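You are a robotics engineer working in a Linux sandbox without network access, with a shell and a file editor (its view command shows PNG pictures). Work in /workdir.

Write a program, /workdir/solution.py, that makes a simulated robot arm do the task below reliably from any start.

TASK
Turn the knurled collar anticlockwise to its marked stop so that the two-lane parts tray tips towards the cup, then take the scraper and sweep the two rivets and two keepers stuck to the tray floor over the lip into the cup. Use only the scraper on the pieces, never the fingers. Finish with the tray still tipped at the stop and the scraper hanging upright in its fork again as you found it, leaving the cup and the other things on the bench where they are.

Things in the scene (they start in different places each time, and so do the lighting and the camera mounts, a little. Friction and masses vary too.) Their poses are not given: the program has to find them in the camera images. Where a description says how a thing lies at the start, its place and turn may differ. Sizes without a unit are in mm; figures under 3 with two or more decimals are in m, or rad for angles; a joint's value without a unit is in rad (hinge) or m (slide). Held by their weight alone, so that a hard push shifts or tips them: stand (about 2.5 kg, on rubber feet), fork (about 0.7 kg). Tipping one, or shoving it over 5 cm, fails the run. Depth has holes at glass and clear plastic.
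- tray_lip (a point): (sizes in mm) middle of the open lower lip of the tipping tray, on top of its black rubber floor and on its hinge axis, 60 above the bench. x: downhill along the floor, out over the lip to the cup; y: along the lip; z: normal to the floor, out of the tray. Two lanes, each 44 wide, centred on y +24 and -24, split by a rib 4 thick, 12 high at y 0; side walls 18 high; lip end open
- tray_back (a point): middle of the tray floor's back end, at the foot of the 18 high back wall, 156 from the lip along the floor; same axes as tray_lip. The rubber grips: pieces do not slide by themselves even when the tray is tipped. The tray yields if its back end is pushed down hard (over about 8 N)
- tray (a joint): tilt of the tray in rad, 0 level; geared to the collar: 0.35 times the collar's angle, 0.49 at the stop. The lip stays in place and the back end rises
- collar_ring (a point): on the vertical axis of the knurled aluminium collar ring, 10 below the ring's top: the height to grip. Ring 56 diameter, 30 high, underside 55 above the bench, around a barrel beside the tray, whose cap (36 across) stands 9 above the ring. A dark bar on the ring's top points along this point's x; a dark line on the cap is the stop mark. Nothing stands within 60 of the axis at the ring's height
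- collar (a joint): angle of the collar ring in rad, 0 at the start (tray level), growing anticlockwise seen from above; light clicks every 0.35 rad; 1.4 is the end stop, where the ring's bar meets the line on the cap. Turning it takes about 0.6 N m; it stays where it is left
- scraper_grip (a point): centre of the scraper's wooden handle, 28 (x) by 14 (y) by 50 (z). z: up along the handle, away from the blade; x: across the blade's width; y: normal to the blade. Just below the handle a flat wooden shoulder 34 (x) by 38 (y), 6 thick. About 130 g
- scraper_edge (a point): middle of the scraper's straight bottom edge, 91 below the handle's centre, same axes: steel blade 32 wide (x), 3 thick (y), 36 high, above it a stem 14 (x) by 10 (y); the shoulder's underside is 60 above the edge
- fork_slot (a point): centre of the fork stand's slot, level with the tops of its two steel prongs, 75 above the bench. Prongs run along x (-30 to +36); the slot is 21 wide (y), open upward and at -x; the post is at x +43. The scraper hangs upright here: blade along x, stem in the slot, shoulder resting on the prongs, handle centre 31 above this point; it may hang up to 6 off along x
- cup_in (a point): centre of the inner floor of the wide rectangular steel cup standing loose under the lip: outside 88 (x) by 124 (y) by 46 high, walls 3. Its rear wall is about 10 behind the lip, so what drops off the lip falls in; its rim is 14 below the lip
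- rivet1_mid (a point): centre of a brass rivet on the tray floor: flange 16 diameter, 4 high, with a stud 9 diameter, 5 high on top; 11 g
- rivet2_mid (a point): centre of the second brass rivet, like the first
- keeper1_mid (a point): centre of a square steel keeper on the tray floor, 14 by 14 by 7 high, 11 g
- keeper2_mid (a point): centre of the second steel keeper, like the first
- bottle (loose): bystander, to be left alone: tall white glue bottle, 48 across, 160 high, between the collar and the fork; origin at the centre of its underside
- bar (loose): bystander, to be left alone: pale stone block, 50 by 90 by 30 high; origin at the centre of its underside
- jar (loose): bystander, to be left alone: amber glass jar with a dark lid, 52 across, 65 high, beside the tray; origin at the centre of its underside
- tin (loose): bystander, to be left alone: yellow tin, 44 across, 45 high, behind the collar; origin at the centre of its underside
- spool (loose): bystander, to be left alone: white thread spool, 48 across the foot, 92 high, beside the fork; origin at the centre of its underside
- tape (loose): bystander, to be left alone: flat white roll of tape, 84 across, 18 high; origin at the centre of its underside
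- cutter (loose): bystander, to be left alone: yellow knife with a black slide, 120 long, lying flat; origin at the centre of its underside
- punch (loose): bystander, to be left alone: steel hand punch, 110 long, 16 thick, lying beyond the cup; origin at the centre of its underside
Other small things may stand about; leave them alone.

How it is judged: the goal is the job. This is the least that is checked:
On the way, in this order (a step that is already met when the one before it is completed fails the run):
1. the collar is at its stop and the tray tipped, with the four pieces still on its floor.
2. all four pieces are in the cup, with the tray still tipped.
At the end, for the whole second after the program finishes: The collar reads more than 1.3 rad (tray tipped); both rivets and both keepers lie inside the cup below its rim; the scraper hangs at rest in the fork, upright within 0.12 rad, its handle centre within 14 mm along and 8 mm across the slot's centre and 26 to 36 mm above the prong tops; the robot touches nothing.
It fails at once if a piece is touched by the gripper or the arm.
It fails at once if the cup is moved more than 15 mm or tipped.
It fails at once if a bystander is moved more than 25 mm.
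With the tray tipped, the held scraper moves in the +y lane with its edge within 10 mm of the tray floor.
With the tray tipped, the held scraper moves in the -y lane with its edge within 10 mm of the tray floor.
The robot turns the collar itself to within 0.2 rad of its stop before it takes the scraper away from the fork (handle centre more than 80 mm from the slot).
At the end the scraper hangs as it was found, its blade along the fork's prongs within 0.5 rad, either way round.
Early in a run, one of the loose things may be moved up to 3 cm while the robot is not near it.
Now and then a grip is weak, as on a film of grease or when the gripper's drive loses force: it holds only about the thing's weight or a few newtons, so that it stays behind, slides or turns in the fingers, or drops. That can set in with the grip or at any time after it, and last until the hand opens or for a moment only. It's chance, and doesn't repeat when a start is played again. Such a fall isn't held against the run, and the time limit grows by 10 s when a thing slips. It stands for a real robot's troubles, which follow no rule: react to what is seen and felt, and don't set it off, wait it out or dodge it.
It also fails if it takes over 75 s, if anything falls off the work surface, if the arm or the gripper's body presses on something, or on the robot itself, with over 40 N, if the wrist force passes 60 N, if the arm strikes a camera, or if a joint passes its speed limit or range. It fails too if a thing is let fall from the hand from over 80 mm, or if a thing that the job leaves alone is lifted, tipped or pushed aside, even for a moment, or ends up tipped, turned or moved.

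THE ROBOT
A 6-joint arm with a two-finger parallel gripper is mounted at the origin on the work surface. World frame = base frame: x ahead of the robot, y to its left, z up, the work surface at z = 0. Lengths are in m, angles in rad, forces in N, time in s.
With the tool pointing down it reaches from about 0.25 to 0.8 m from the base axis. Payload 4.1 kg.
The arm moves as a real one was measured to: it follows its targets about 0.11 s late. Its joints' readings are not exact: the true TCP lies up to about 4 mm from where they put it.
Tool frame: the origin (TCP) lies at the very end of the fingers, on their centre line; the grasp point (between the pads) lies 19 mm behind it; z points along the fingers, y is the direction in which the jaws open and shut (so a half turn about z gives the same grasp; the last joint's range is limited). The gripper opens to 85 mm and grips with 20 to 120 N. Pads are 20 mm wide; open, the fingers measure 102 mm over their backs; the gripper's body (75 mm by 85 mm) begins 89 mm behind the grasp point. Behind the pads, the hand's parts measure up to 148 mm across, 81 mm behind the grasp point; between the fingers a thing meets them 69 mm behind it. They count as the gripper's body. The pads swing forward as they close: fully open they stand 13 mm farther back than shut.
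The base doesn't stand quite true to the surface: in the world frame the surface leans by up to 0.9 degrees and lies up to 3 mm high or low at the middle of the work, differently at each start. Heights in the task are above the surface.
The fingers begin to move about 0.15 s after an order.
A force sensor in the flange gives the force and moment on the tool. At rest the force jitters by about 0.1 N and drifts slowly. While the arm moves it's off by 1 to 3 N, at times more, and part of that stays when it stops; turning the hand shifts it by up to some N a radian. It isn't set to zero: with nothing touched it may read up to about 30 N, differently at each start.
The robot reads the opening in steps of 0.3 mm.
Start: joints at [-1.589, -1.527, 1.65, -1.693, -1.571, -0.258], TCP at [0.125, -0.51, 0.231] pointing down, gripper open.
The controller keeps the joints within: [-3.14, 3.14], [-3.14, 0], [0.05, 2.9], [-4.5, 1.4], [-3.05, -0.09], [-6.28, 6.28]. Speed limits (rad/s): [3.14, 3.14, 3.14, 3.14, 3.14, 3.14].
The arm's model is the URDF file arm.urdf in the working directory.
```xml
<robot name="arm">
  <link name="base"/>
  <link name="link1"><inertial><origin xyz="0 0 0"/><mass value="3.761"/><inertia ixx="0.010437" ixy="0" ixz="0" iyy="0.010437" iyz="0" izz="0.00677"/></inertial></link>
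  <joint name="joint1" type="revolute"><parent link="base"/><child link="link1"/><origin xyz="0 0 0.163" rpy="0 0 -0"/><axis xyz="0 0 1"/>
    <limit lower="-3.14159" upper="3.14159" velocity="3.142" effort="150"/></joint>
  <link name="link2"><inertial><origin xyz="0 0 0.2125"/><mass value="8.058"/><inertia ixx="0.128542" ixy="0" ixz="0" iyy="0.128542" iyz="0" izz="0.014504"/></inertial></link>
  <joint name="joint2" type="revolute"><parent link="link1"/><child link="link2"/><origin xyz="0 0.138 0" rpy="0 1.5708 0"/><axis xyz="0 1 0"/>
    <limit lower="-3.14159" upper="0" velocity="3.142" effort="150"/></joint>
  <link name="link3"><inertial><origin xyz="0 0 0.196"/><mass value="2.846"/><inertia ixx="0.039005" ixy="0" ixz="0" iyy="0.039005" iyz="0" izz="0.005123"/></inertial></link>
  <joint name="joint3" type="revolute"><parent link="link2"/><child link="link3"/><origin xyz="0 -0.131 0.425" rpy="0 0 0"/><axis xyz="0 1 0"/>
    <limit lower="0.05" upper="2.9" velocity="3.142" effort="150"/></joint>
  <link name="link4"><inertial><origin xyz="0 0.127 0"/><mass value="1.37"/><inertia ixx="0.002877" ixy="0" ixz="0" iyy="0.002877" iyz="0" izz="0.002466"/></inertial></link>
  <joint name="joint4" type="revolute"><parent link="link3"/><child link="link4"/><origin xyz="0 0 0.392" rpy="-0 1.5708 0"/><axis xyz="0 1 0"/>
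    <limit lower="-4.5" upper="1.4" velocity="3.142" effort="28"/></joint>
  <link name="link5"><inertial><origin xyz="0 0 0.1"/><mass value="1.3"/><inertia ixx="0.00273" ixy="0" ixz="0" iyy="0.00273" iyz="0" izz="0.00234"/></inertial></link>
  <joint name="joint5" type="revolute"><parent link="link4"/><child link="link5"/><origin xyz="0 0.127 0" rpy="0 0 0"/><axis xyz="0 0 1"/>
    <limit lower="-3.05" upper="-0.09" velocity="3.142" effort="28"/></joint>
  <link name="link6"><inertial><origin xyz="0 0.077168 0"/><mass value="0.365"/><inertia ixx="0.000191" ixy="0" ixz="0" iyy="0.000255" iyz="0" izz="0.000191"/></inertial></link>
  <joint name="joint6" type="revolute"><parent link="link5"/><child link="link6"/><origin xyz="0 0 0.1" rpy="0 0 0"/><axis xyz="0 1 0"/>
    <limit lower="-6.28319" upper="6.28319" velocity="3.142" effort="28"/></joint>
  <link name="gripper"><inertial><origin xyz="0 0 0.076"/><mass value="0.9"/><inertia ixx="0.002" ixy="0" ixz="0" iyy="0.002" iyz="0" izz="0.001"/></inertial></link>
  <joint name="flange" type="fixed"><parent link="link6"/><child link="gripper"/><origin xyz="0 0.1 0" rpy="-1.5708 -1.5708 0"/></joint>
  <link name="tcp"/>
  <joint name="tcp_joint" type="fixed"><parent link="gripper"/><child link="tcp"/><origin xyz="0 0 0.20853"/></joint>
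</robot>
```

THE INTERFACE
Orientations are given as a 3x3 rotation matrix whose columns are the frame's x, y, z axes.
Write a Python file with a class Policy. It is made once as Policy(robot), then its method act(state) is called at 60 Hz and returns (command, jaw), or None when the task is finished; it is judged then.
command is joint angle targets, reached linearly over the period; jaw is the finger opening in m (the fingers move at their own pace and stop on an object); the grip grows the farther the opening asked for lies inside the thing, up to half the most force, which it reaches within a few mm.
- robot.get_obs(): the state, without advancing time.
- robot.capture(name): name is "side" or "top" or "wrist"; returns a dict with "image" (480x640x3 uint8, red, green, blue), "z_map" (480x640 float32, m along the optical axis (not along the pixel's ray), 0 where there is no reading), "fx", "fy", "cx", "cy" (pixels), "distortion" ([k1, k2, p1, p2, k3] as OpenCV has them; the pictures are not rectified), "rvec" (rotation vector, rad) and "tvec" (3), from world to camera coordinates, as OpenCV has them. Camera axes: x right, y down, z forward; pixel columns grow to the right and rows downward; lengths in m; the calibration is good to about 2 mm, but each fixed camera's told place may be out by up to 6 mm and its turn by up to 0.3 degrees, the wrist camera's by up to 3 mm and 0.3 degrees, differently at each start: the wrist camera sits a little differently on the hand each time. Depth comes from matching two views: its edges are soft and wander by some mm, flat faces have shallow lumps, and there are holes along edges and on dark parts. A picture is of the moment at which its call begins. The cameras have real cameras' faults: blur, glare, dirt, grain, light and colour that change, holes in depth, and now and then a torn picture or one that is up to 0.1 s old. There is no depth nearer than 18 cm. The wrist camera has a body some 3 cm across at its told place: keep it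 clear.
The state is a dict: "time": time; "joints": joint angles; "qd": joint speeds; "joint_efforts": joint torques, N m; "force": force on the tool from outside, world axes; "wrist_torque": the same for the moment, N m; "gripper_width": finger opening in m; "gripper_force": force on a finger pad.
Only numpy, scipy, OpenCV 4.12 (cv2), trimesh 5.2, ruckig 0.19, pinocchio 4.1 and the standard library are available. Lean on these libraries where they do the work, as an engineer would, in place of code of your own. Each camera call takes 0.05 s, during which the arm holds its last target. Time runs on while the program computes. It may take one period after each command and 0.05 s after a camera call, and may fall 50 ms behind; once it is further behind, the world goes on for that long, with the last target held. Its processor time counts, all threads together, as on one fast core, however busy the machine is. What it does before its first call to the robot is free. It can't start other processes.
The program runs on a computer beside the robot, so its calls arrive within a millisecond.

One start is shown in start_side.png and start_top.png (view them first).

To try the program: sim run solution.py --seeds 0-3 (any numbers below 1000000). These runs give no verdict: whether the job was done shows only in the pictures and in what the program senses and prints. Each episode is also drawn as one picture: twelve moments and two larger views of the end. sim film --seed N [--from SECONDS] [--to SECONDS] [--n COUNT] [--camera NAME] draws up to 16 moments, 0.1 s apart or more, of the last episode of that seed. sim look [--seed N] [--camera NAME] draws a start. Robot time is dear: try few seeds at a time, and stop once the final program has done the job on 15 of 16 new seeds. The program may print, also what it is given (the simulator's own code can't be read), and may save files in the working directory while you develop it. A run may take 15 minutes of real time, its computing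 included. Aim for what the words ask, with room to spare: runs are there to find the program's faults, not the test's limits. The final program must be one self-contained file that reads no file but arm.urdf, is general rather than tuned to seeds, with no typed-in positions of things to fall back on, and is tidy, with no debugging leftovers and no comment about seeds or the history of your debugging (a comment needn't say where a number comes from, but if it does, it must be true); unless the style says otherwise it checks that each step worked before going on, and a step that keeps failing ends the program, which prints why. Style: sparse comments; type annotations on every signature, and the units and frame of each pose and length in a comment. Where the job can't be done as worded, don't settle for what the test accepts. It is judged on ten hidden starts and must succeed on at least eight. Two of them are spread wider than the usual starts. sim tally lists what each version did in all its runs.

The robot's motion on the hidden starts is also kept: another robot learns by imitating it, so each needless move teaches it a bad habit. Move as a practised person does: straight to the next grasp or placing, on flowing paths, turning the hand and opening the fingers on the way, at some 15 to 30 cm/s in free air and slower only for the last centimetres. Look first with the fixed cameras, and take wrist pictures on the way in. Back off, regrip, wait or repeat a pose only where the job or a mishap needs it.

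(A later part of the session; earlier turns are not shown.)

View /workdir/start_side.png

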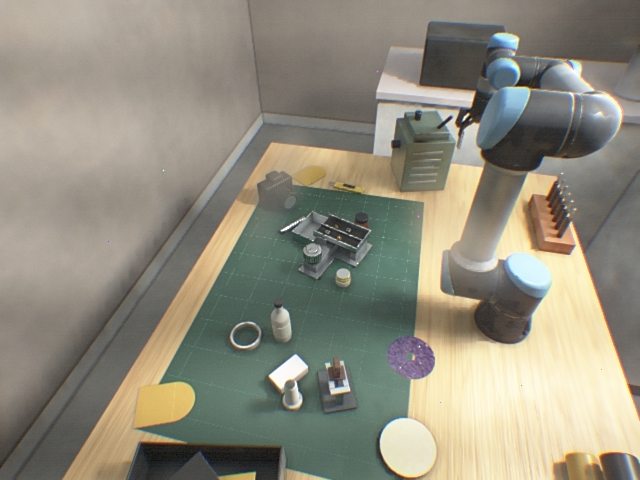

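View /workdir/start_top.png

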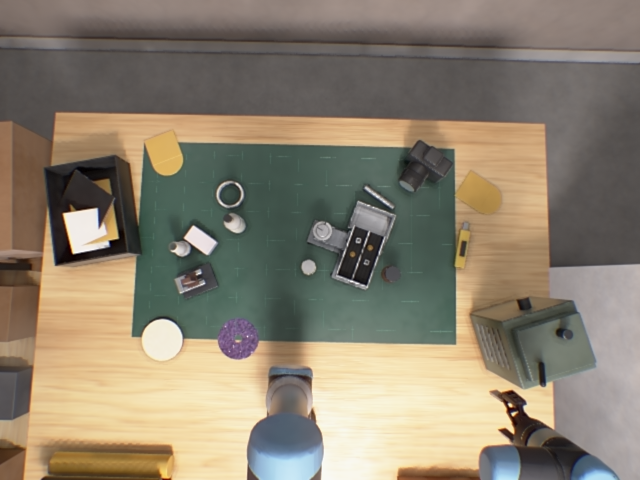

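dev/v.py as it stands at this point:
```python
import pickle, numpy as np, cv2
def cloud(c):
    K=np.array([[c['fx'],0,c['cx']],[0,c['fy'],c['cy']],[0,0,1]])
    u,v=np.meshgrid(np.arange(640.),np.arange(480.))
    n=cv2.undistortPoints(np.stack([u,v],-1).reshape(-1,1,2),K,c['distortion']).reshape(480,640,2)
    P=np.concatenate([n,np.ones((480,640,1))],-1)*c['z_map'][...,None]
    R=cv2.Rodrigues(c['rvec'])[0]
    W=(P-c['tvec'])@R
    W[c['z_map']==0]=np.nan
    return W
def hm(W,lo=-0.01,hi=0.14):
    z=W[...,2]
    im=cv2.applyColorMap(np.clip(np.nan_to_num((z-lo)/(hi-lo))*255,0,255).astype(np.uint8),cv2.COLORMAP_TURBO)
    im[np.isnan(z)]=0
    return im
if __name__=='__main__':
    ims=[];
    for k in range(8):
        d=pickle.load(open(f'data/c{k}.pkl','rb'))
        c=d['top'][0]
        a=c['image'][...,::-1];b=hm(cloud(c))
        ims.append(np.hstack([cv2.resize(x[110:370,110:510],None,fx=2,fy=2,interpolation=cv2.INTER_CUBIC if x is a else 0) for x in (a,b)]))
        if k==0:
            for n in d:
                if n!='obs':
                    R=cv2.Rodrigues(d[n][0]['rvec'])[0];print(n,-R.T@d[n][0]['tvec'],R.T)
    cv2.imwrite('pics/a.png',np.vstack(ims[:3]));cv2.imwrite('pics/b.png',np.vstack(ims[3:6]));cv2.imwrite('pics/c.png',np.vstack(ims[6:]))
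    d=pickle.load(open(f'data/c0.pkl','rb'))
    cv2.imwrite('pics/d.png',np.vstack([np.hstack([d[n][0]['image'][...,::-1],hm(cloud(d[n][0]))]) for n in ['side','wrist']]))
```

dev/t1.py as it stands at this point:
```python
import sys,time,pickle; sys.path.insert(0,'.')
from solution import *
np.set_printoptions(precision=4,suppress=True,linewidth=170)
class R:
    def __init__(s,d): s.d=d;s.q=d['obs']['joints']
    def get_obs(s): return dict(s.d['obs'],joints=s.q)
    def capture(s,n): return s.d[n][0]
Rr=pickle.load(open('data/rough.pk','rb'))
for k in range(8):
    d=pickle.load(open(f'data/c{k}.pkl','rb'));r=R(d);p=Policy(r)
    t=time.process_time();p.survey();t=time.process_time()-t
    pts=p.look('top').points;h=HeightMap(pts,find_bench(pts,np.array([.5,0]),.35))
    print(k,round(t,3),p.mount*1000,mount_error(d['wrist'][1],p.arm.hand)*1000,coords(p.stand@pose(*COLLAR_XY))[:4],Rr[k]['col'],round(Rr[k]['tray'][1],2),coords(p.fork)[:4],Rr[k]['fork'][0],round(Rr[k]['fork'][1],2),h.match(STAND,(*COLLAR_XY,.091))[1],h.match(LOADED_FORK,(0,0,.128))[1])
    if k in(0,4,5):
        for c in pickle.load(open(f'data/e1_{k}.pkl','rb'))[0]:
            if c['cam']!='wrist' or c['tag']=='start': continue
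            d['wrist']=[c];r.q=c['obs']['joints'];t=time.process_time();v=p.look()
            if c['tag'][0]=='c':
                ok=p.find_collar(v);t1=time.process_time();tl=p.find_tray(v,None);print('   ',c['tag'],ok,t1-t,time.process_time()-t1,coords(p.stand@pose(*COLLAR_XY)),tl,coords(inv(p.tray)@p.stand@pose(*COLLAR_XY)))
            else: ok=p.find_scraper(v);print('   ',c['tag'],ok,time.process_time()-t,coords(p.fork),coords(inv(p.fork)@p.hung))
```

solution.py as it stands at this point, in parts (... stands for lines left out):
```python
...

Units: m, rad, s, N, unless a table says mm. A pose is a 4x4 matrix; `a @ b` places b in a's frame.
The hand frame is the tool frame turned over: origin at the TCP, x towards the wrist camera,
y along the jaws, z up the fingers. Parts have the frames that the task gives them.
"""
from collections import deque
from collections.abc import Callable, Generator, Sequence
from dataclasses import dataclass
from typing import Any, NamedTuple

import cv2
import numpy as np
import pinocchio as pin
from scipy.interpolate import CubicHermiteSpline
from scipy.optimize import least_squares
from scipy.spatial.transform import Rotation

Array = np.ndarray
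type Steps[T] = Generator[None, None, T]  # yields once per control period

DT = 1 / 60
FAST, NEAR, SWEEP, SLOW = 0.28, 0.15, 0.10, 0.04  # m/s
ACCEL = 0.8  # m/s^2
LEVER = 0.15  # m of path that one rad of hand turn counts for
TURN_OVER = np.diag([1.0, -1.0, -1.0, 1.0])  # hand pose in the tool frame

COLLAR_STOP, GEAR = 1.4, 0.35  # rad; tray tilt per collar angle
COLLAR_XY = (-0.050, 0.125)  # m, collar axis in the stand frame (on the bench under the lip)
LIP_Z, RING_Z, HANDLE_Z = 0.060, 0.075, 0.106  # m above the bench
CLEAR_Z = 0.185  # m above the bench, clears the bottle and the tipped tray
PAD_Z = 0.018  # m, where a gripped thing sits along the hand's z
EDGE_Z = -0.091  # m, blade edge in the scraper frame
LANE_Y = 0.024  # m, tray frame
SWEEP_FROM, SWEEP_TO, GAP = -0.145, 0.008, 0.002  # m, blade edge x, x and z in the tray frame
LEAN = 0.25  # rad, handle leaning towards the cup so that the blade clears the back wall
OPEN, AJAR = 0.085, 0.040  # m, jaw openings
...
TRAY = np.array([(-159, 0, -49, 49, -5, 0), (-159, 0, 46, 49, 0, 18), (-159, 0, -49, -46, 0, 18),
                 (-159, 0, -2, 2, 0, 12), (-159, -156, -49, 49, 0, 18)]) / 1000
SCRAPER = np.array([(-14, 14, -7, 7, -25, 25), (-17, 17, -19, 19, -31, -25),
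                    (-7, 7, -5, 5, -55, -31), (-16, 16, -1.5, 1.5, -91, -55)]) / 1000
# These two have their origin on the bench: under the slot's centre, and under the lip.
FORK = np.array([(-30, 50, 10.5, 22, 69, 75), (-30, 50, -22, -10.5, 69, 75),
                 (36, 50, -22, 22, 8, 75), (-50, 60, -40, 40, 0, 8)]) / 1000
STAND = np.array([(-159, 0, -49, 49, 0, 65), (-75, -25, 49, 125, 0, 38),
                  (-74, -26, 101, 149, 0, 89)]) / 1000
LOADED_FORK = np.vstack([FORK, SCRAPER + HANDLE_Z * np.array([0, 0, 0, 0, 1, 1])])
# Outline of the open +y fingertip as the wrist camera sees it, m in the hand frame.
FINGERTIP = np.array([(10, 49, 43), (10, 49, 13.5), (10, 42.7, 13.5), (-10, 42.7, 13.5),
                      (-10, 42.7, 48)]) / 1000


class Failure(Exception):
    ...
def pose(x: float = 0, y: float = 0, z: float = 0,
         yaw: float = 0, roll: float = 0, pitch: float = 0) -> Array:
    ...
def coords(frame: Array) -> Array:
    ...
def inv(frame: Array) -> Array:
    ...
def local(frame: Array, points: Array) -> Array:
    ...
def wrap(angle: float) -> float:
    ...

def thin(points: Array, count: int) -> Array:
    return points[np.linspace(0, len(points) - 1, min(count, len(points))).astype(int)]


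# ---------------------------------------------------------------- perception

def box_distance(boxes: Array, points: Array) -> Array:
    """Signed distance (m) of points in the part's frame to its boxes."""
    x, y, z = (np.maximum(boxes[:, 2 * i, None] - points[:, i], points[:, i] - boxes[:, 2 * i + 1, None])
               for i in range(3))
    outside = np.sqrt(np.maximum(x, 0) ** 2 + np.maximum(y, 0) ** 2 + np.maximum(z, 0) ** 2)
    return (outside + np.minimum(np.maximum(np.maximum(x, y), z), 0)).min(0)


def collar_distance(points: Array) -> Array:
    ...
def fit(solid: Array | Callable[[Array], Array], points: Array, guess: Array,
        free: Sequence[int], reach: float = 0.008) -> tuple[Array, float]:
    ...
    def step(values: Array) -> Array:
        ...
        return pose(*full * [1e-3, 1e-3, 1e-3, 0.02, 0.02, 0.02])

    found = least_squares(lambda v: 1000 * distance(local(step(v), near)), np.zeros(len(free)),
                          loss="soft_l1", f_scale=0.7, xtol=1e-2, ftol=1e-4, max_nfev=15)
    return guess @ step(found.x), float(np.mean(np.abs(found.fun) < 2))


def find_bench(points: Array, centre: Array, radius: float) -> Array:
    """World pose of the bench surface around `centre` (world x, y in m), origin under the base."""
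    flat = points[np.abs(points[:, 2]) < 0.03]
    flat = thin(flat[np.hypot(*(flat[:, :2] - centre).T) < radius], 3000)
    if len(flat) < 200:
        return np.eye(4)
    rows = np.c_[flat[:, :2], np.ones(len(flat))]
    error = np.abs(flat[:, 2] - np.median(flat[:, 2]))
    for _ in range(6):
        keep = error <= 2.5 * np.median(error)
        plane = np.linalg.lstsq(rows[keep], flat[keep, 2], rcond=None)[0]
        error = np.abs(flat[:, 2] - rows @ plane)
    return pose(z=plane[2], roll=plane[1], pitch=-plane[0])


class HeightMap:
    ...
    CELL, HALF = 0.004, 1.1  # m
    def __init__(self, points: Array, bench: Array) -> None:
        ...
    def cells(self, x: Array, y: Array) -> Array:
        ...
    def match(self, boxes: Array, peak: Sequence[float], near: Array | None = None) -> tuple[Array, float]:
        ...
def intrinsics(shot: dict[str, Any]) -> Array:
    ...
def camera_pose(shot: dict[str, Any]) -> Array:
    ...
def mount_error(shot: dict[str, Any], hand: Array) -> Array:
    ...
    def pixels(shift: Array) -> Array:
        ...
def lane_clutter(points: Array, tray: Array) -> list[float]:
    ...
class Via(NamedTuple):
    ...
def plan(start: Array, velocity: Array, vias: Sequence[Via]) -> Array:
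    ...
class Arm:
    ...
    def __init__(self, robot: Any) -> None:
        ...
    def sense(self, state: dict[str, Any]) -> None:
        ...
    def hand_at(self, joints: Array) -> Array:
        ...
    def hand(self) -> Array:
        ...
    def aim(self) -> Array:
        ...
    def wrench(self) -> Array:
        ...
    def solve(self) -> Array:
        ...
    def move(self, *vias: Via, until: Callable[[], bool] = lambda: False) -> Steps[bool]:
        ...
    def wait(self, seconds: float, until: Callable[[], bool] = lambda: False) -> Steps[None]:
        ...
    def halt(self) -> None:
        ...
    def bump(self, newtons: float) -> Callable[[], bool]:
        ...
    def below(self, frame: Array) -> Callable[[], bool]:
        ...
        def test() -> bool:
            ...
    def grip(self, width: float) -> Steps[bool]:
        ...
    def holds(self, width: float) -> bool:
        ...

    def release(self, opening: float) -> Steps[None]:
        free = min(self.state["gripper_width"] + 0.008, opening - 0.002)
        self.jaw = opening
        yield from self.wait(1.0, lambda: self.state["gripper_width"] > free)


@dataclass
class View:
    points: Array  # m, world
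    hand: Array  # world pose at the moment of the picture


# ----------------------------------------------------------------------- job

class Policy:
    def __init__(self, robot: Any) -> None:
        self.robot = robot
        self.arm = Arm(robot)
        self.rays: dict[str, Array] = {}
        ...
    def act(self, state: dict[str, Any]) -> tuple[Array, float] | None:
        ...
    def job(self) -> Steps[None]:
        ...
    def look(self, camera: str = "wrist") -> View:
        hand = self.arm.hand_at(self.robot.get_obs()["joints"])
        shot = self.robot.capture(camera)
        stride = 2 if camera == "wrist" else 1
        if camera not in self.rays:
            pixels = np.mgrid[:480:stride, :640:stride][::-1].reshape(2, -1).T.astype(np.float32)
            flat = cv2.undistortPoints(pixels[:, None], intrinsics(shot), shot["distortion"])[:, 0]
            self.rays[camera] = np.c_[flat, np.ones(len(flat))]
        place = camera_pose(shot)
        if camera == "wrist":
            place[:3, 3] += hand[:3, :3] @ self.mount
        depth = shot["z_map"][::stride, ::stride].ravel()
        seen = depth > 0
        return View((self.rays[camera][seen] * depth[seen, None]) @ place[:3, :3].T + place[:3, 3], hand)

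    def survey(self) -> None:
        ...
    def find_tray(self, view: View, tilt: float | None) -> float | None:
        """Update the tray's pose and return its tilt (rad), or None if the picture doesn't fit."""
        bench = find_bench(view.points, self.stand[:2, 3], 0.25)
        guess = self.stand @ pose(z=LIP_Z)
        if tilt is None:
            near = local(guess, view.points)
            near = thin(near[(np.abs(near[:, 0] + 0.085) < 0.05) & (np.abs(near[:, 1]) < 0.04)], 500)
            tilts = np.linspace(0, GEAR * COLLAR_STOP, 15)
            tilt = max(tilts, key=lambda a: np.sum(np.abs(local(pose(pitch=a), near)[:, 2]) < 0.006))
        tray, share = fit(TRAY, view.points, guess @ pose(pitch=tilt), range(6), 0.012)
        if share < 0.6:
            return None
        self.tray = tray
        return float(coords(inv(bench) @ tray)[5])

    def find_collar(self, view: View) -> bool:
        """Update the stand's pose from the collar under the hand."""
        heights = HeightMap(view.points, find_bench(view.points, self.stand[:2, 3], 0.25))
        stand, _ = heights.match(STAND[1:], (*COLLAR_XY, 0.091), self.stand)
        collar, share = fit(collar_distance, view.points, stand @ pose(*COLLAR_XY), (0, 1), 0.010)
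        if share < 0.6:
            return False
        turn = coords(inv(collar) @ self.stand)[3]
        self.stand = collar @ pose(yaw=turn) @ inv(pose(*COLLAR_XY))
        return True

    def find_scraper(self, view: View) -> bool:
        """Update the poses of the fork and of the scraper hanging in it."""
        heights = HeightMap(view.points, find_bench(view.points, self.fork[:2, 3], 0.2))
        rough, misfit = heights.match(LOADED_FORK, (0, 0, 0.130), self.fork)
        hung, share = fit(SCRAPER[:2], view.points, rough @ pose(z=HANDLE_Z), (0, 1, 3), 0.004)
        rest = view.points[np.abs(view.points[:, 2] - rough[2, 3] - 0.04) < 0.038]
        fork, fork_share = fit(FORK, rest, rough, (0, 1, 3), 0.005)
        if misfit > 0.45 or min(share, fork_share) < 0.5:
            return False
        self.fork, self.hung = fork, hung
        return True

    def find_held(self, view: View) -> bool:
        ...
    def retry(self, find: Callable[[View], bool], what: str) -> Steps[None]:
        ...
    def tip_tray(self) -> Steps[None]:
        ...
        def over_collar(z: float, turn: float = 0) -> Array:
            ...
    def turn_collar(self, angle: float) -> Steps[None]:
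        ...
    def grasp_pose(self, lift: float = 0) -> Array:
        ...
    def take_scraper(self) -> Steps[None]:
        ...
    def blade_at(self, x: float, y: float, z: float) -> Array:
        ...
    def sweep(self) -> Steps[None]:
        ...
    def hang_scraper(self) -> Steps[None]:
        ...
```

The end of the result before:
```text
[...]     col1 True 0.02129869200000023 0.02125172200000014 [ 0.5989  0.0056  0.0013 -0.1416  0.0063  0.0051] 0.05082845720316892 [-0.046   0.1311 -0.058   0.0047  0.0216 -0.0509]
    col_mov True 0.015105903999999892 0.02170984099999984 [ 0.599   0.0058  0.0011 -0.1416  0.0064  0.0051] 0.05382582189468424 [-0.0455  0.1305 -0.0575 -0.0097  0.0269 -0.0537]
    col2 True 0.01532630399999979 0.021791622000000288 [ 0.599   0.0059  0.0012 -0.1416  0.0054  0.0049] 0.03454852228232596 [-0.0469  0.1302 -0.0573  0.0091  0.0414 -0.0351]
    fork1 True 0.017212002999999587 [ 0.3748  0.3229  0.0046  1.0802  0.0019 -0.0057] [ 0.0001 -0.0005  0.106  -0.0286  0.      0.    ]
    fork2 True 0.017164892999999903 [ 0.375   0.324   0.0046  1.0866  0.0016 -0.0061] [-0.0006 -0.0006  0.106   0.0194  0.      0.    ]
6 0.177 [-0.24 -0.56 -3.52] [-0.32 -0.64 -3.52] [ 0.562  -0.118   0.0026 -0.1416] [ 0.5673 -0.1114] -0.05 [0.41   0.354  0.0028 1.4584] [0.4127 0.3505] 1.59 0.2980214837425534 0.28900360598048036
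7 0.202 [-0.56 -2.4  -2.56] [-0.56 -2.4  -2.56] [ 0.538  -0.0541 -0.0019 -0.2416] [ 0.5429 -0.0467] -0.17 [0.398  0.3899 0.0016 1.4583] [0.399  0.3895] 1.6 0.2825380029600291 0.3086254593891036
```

```bash
cd /workdir; cat > dev/p1.py <<'E'
s=open('solution.py').read()
a=s.index('def box_distance');b=s.index('def find_bench')
s=s[:a]+'''@dataclass
class View:
    points: Array  # m, world
    eye: Array  # m, the camera's place in the world
    hand: Array  # world pose at the moment of the picture


def front_faces(boxes: Array, eye: Array) -> Array:
    """The faces, as flat boxes, that are turned towards `eye` (m, part frame)."""
    faces = []
    for box in boxes:
        for axis in range(3):
            nearest = np.clip(eye[axis], *box[2 * axis:2 * axis + 2])
            if nearest != eye[axis]:
                faces.append(np.r_[box[:2 * axis], nearest, nearest, box[2 * axis + 2:]])
    return np.array(faces)


def box_offsets(boxes: Array, points: Array) -> Array:
    """Vectors (m, part frame) from the nearest box to each point."""
    axes = points.T[:, None]
    offsets = axes - np.clip(axes, boxes.T[0::2, :, None], boxes.T[1::2, :, None])
    return offsets[:, (offsets ** 2).sum(0).argmin(0), np.arange(len(points))].T


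def collar_offsets(points: Array) -> Array:
    """Vectors (m) from the collar to each point; origin on the bench under the collar's axis."""
    radius = np.hypot(points[:, 0], points[:, 1])[:, None] + 1e-9
    size = np.where(points[:, 2:] > 0.090, 0.018, 0.028)
    return np.c_[points[:, :2] * np.maximum(1 - size / radius, 0),
                 points[:, 2] - np.clip(points[:, 2], 0.070, 0.094)]


def fit(solid: Array | None, view: View, guess: Array, free: Sequence[int], reach: float) -> tuple[Array, float]:
    """Lay a solid (None: the collar) on the points within `reach` (m) of it, by robust ICP.

    `free` picks from x, y, z and the turns about them, in the part's frame.
    Returns the world pose and the share of those points that lie on the solid.
    """
    if solid is None:
        offsets_of, low, high = collar_offsets, np.array([-0.028, -0.028, 0.07]), np.array([0.028, 0.028, 0.094])
    else:
        offsets_of = partial(box_offsets, front_faces(solid, local(guess, view.eye)))
        low, high = solid[:, 0::2].min(0), solid[:, 1::2].max(0)
    near = local(guess, view.points)
    near = thin(near[np.all((near > low - reach) & (near < high + reach), axis=1)], 4000)
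    near = thin(near[np.linalg.norm(offsets_of(near), axis=1) < reach], 1800)
    if len(near) < 60:
        return guess, 0.0
    shift, free = np.eye(4), list(free)
    for scale in np.r_[np.geomspace(reach / 2, 0.001, 10), np.full(6, 0.001)]:
        points = local(shift, near)
        offsets = offsets_of(points)
        error = np.linalg.norm(offsets, axis=1)
        normals = offsets / (error[:, None] + 1e-9)
        rows = np.c_[normals, np.cross(points, normals)][:, free]
        weighted = rows.T / (1 + (error / scale) ** 2)
        twist = np.zeros(6)
        twist[free] = np.linalg.solve(weighted @ rows + np.diag(np.repeat([0.5, 1e-3], 3)[free]), weighted @ error)
        shift = shift @ pin.exp6(twist).homogeneous
    return guess @ shift, float(np.mean(error < 0.002))


'''+s[b:]
s=s.replace('''@dataclass
class View:
    points: Array  # m, world
    hand: Array  # world pose at the moment of the picture


''','')
s=s.replace('from scipy.optimize import least_squares\n','').replace('from typing','from functools import partial\nfrom typing')
s=s.replace("+ place[:3, 3], hand)","+ place[:3, 3],\n                    place[:3, 3], hand)")
s=s.replace("fit(TRAY, view.points,","fit(TRAY, view,").replace("fit(collar_distance, view.points,","fit(None, view,")
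s=s.replace('''        hung, share = fit(SCRAPER[:2], view.points, rough @ pose(z=HANDLE_Z), (0, 1, 3), 0.004)
        rest = view.points[np.abs(view.points[:, 2] - rough[2, 3] - 0.04) < 0.038]
        fork, fork_share = fit(FORK, rest, rough, (0, 1, 3), 0.005)
''','''        rough, _ = fit(LOADED_FORK, view, rough, (0, 1, 5), 0.006)
        height = local(rough, view.points)[:, 2]
        scraper, prongs = (replace(view, points=view.points[part])
                           for part in (height > 0.078, (height > 0.065) & (height < 0.077)))
        hung, share = fit(SCRAPER, scraper, rough @ pose(z=HANDLE_Z), (0, 1, 5), 0.008)
        fork, fork_share = fit(FORK, prongs, rough, (0, 1, 5), 0.008)
''').replace('import dataclass','import dataclass, replace')
open('solution.py','w').write(s)
E
python dev/p1.py; OMP_NUM_THREADS=1 OPENBLAS_NUM_THREADS=1 python dev/t1.py | grep '^ '
```

```text
    col1 True 0.027576778999999996 0.021114852000000073 [ 0.5526 -0.1424  0.0009 -0.3416 -0.0005  0.0017] -0.0009566800953315358 [-0.0502  0.1298 -0.0596  0.0127 -0.0017  0.0008]
    col_mov True 0.01750774300000002 0.021616322000000077 [ 0.5526 -0.1424  0.0008 -0.3416 -0.0006  0.0016] -0.00048131597266318216 [-0.0501  0.1296 -0.0596  0.0134 -0.0012  0.0003]
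    col2 True 0.017245322999999924 0.020523812000000086 [ 0.5527 -0.1421  0.001  -0.3416 -0.0013  0.0011] 0.0001426837262525904 [-0.0504  0.1297 -0.0595  0.0126 -0.0013 -0.0007]
    fork1 True 0.0443976330000001 [ 0.6197  0.3432  0.0058  1.7143 -0.0058 -0.0036] [0.0012 0.0007 0.106  0.0299 0.     0.    ]
    fork2 True 0.04675689199999988 [ 0.6197  0.3435  0.0059  1.7073 -0.0052 -0.0036] [0.0009 0.0009 0.106  0.0317 0.     0.    ]
    col1 True 0.02453389099999992 0.021193181000000116 [ 0.6034  0.0391  0.0018 -0.3415 -0.012   0.0063] -0.00025865571806243937 [-0.0501  0.1298 -0.0598 -0.0364 -0.0026  0.0002]
    col_mov True 0.017403824000000068 0.021564520999999726 [ 0.603   0.0395  0.0017 -0.3415 -0.0123  0.0063] -0.00090089056035772 [-0.0499  0.1296 -0.0597 -0.0399 -0.0023  0.0006]
    col2 True 0.017255083000000226 0.020449633000000134 [ 0.6029  0.0395  0.0019 -0.3415 -0.013   0.006 ] 1.4316436751038442e-05 [-0.0504  0.1295 -0.0595 -0.0393 -0.0023 -0.0002]
    fork1 True 0.043347484000000325 [0.5079 0.3232 0.0017 1.3153 0.0047 0.0094] [ 0.      0.0011  0.106  -0.0143  0.      0.    ]
    fork2 True 0.04971293100000018 [0.5074 0.3243 0.0018 1.2891 0.0046 0.0095] [-0.0003  0.      0.106   0.0154  0.      0.    ]
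    col1 True 0.024433280999999862 0.020893092000000113 [ 0.5982  0.0054  0.0013 -0.1416  0.0063  0.0051] 0.00020346569898695155 [-0.0503  0.1296 -0.0591  0.0098  0.0012 -0.0001]
    col_mov True 0.017155022999999936 0.02032954199999981 [ 0.5985  0.0053  0.0011 -0.1416  0.0064  0.0052] 0.0009769797391750573 [-0.0497  0.1295 -0.0593  0.0105  0.     -0.0011]
    col2 True 0.01717998300000012 0.020186283000000138 [ 0.5985  0.0054  0.0012 -0.1416  0.0062  0.0048] -0.0003334991896999512 [-0.0502  0.1293 -0.0592  0.0093 -0.0003  0.0002]
    fork1 True 0.04307004400000025 [ 0.3739  0.3212  0.0046  1.0735  0.002  -0.0057] [ 0.0025  0.0005  0.106  -0.0339  0.      0.    ]
    fork2 True 0.04559879199999983 [ 0.3759  0.3222  0.0046  1.1092  0.0013 -0.0063] [ 0.0011  0.0018  0.106  -0.0456  0.      0.    ]
```

```bash
cd /workdir; sed -i 's/COLLAR_XY = (-0.050, 0.125)/COLLAR_XY = (-0.050, 0.130)/; s/(-75, -25, 49, 125, 0, 38)/(-75, -25, 49, 130, 0, 38)/; s/(-74, -26, 101, 149, 0, 89)/(-74, -26, 106, 154, 0, 89)/' solution.py
cat > dev/ov.py <<'E'
import sys,time,pickle; sys.path.insert(0,'.')
from solution import *
import itertools
np.set_printoptions(precision=4,suppress=True,linewidth=170)
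class R:
    def __init__(s,d): s.d=d;s.q=d['obs']['joints']
    def get_obs(s): return dict(s.d['obs'],joints=s.q)
    def capture(s,n): return s.d[n][0]
def overlay(c,mount,items,crop=(0,480,0,640),z=1):
    im=cv2.resize(c['image'][crop[0]:crop[1],crop[2]:crop[3],::-1],None,fx=z,fy=z,interpolation=cv2.INTER_CUBIC)
    C=camera_pose(c)
    if c['cam']=='wrist': C[:3,3]+=(c['tcp']@TURN_OVER)[:3,:3]@mount
    for boxes,T,col in items:
        for b in boxes:
            P=np.array(list(itertools.product(b[0:2],b[2:4],b[4:6])))@T[:3,:3].T+T[:3,3]
            uv=cv2.projectPoints(local(C,P),np.zeros(3),np.zeros(3),intrinsics(c),c['distortion'])[0][:,0]
            uv=np.clip(np.round(((uv-[crop[2],crop[0]]+.5)*z-.5)),-9999,9999).astype(int)
            for i,j in((1,3),(3,7),(7,5),(5,1),(0,1),(2,3),(4,5),(6,7),(0,2),(2,6),(6,4),(4,0))[:4 if b[5]-b[4]<.02 else 12]: cv2.line(im,tuple(uv[i]),tuple(uv[j]),col,1)
    return im
E
cat > dev/t2.py <<'E'
from ov import *
rows=[]
for k in(0,4,5):
    d=pickle.load(open(f'data/c{k}.pkl','rb'));r=R(d);p=Policy(r);p.survey();row=[]
    for c in pickle.load(open(f'data/e1_{k}.pkl','rb'))[0]:
        if c['tag'] not in('col1','fork1','fork2'): continue
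        d['wrist']=[c];r.q=c['obs']['joints'];v=p.look()
        if c['tag'][0]=='c': p.find_collar(v);p.find_tray(v,None);row.append(overlay(c,p.mount,[(TRAY,p.tray,(0,0,255))],(0,200,130,330),3))
        else: p.find_scraper(v);row.append(overlay(c,p.mount,[(FORK,p.fork,(0,0,255)),(SCRAPER[:2],p.hung,(0,255,0))],(140,340,230,430),3));print(coords(p.fork),coords(inv(p.fork)@p.hung))
    rows.append(np.hstack(row))
cv2.imwrite('pics/a.png',np.vstack(rows))
E
python dev/t2.py
```

View /workdir/pics/a.png

```text
[ 0.6197  0.3432  0.0058  1.7143 -0.0058 -0.0036] [0.0012 0.0007 0.106  0.0299 0.     0.    ]
[ 0.6197  0.3435  0.0059  1.7073 -0.0052 -0.0036] [0.0009 0.0009 0.106  0.0317 0.     0.    ]
[0.5079 0.3232 0.0017 1.3153 0.0047 0.0094] [ 0.      0.0011  0.106  -0.0143  0.      0.    ]
[0.5074 0.3243 0.0018 1.2891 0.0046 0.0095] [-0.0003  0.      0.106   0.0154  0.      0.    ]
[ 0.3739  0.3212  0.0046  1.0735  0.002  -0.0057] [ 0.0025  0.0005  0.106  -0.0339  0.      0.    ]
[ 0.3759  0.3222  0.0046  1.1092  0.0013 -0.0063] [ 0.0011  0.0018  0.106  -0.0456  0.      0.    ]
```

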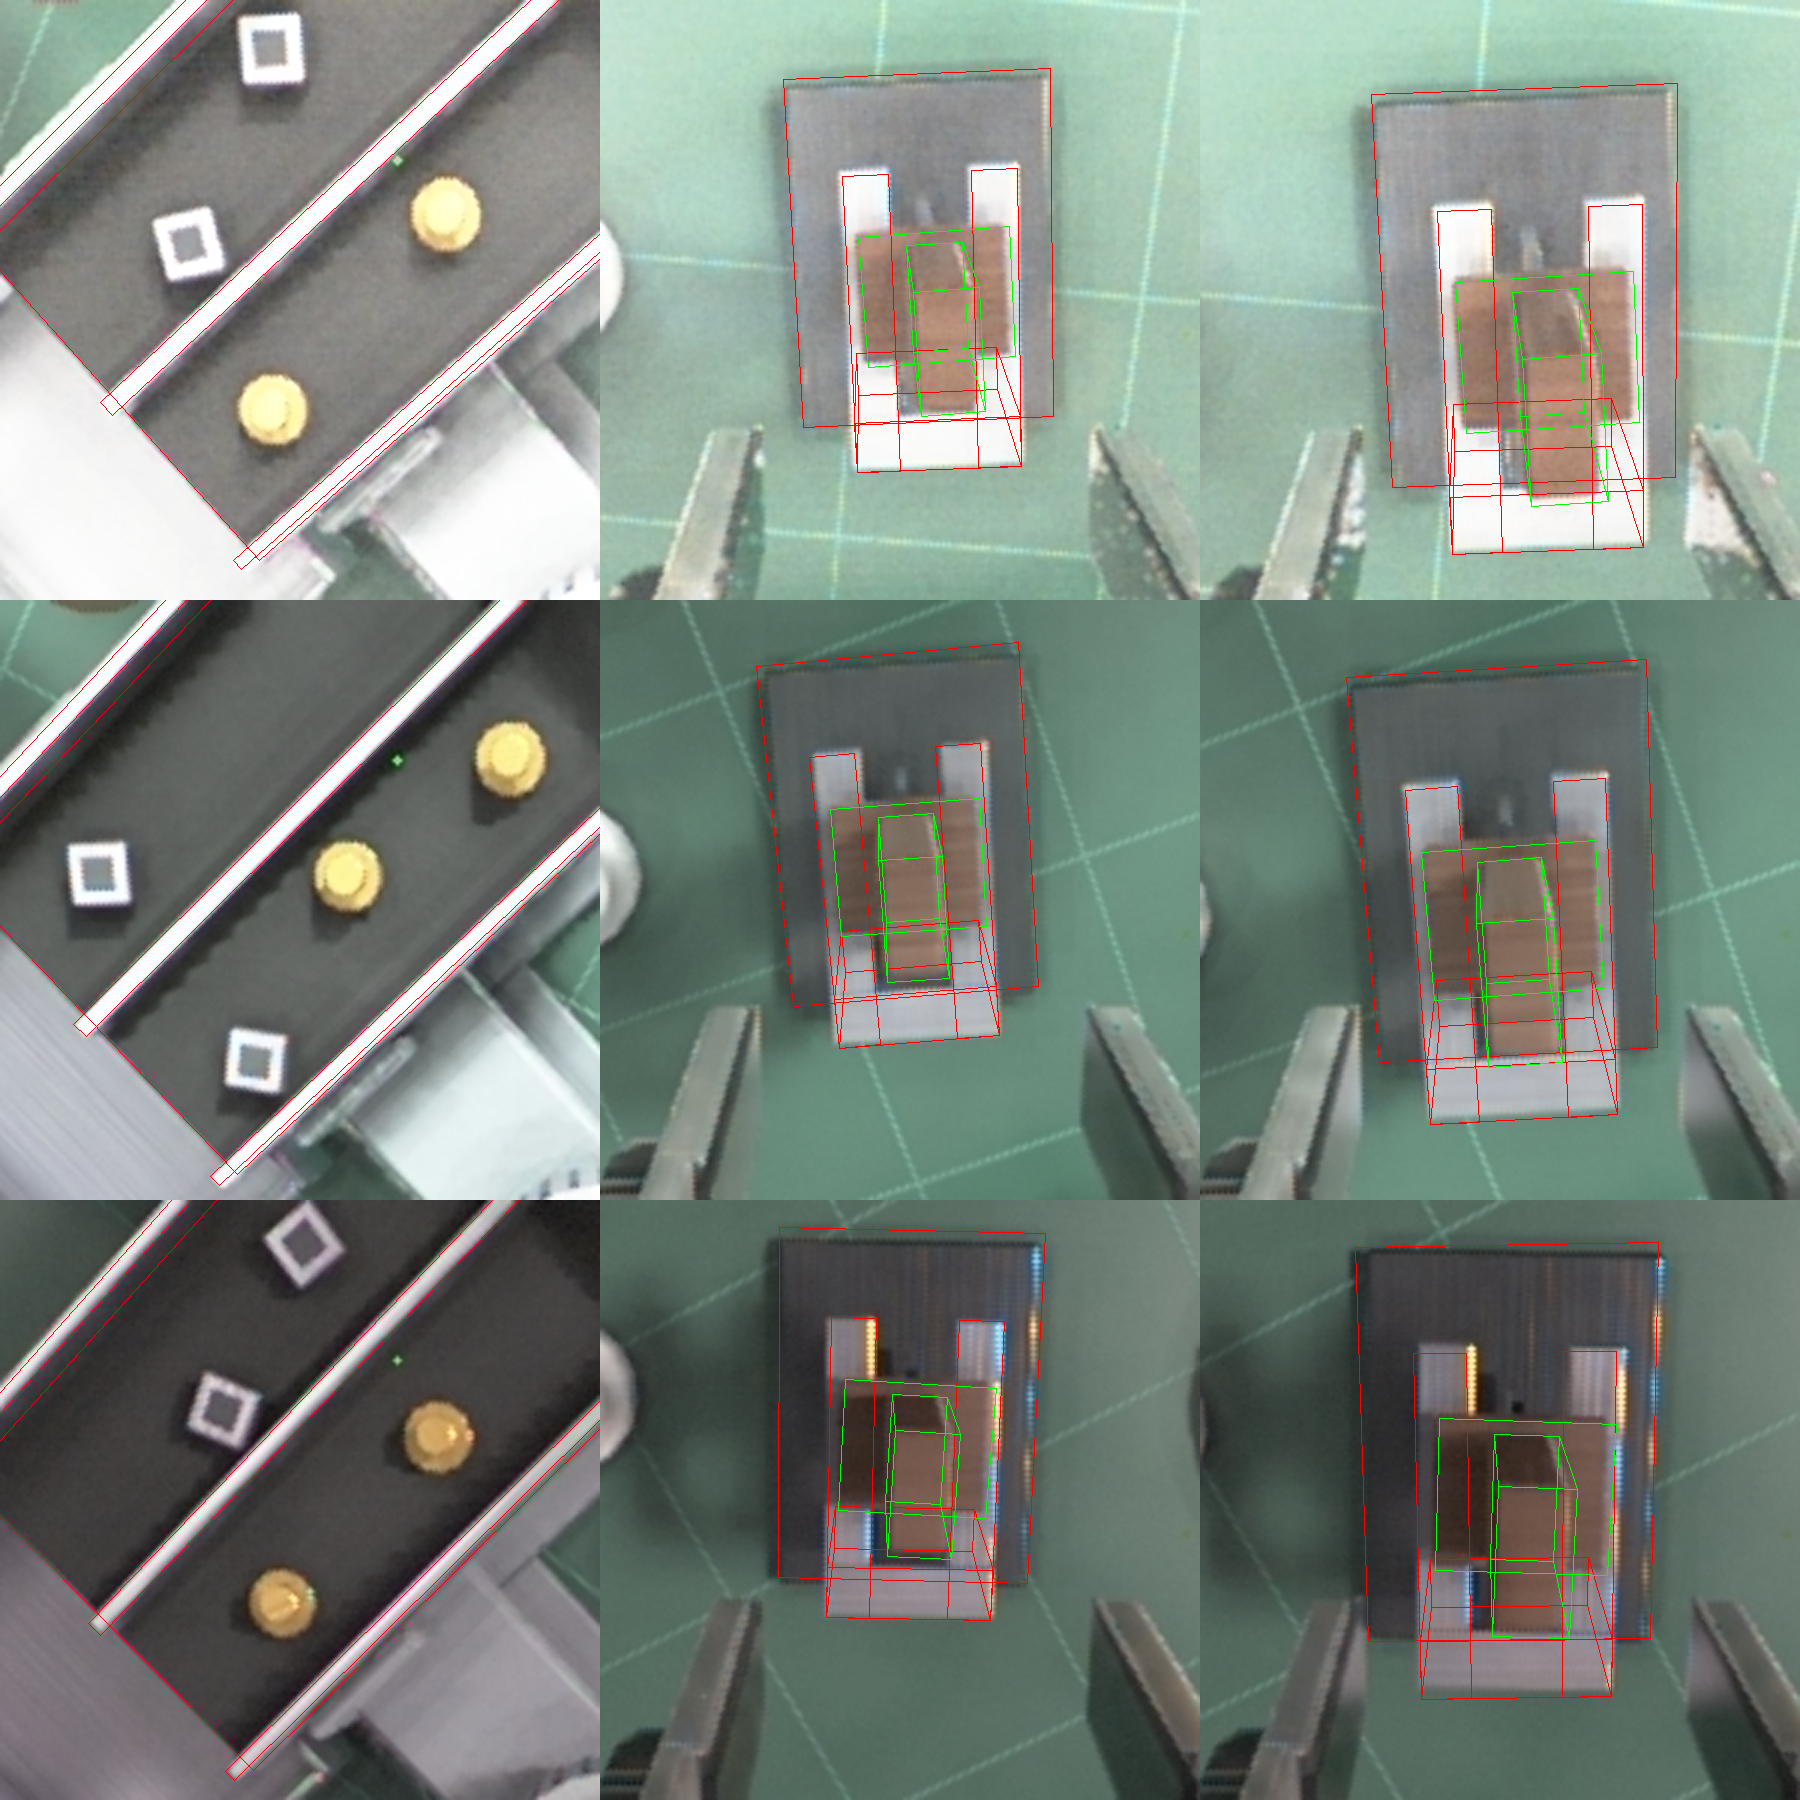

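```bash
cd /workdir; cat > dev/wrap.py <<'E'

import pickle, zlib, time as _t, traceback
_P = Policy
class _Rec:
    def __init__(s, r): s.r=r; s.caps=[]; s.p=None
    def get_obs(s): return s.r.get_obs()
    def capture(s, n):
        o=s.r.get_obs(); c=s.r.capture(n)
        s.caps.append(dict(c,cam=n,obs=o,tag=s.p.where(),tcp=s.p.arm.hand_at(o['joints'])@TURN_OVER,tray=s.p.tray.copy(),held=s.p.held.copy(),stand=s.p.stand.copy(),fork=s.p.fork.copy(),hung=s.p.hung.copy(),mount=s.p.mount)); return c
class Policy(_P):
    def __init__(s, robot):
        s.rec=_Rec(robot); s.rec.p=s; s.log=[]; super().__init__(s.rec)
    def where(s):
        out=[]
        if s.steps.gi_running:
            f=sys._getframe(2)
            while f and f.f_code.co_name!='job': out.insert(0,f.f_code.co_name); f=f.f_back
        else:
            g=s.steps.gi_yieldfrom
            while g is not None: out.append(g.gi_code.co_name); g=g.gi_yieldfrom
        return '/'.join(out)
    def act(s, st):
        try:
            r=super().act(st)
        except Exception:
            print(traceback.format_exc()); r=None
        s.log.append(dict(st,tag=s.where(),cmd=s.arm.target.copy(),hand=coords(s.arm.hand),jaw=s.arm.jaw))
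        if r is None:
            s.rec.capture('side'); s.rec.capture('top')
            name='r%05d'%(zlib.crc32(s.rec.caps[-1]['tvec'].round(4).tobytes())%100000)
            print('log',name,'mount',(s.mount*1000).round(1),'stand',coords(s.stand)[[0,1,3]].round(2),'fork',coords(s.fork)[[0,1,3]].round(2))
            pickle.dump((s.rec.caps,s.log),open(f'/workdir/data/{name}.pkl','wb'))
        return r
import sys
E
cat > dev/run.sh <<'E'
cd /workdir; cat solution.py $2 dev/wrap.py > dev/logged.py; sim run dev/logged.py --seeds $1
E
bash dev/run.sh 0,4,5; python -c "import matplotlib"
```

```text
seed 0: ran (24.53 s, 0.07 s of it while the program computed)
  peaks (forces smoothed over 0.04 s; joint_speed as a share of its limit): {'wrist_N': 28.5, 'joint_speed': 0.38}
  printed:
    []
    []
    True
    Done: both lanes are clear and the scraper hangs in its fork.
    log r61447 mount [ 1.  -0.8 -3. ] stand [ 0.54 -0.28 -0.44] fork [0.62 0.34 1.68]
seed 4: ran (25.75 s, 0.08 s of it while the program computed)
  peaks (forces smoothed over 0.04 s; joint_speed as a share of its limit): {'wrist_N': 13.41, 'joint_speed': 0.38}
  printed:
    [-0.024]
    []
    True
    Done: both lanes are clear and the scraper hangs in its fork.
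    log r19230 mount [-1.3 -1.5  0.6] stand [ 0.61 -0.1  -0.34] fork [0.51 0.32 1.3 ]
seed 5: ran (26.67 s, 0.07 s of it while the program computed)
  peaks (forces smoothed over 0.04 s; joint_speed as a share of its limit): {'wrist_N': 13.32, 'joint_speed': 0.38}
  printed:
    []
    []
    True
    Done: both lanes are clear and the scraper hangs in its fork.
    log r15038 mount [-2.6 -0.7  0.2] stand [ 0.63 -0.13 -0.14] fork [0.38 0.32 1.06]
seed 0 drawn, picture: /workdir/pics/film_14_0.png
seed 4 drawn, picture: /workdir/pics/film_14_4.png
seed 5 drawn, picture: /workdir/pics/film_14_5.png
3 run
Traceback (most recent call last):
  File "<string>", line 1, in <module>
    import matplotlib
ModuleNotFoundError: No module named 'matplotlib'
```

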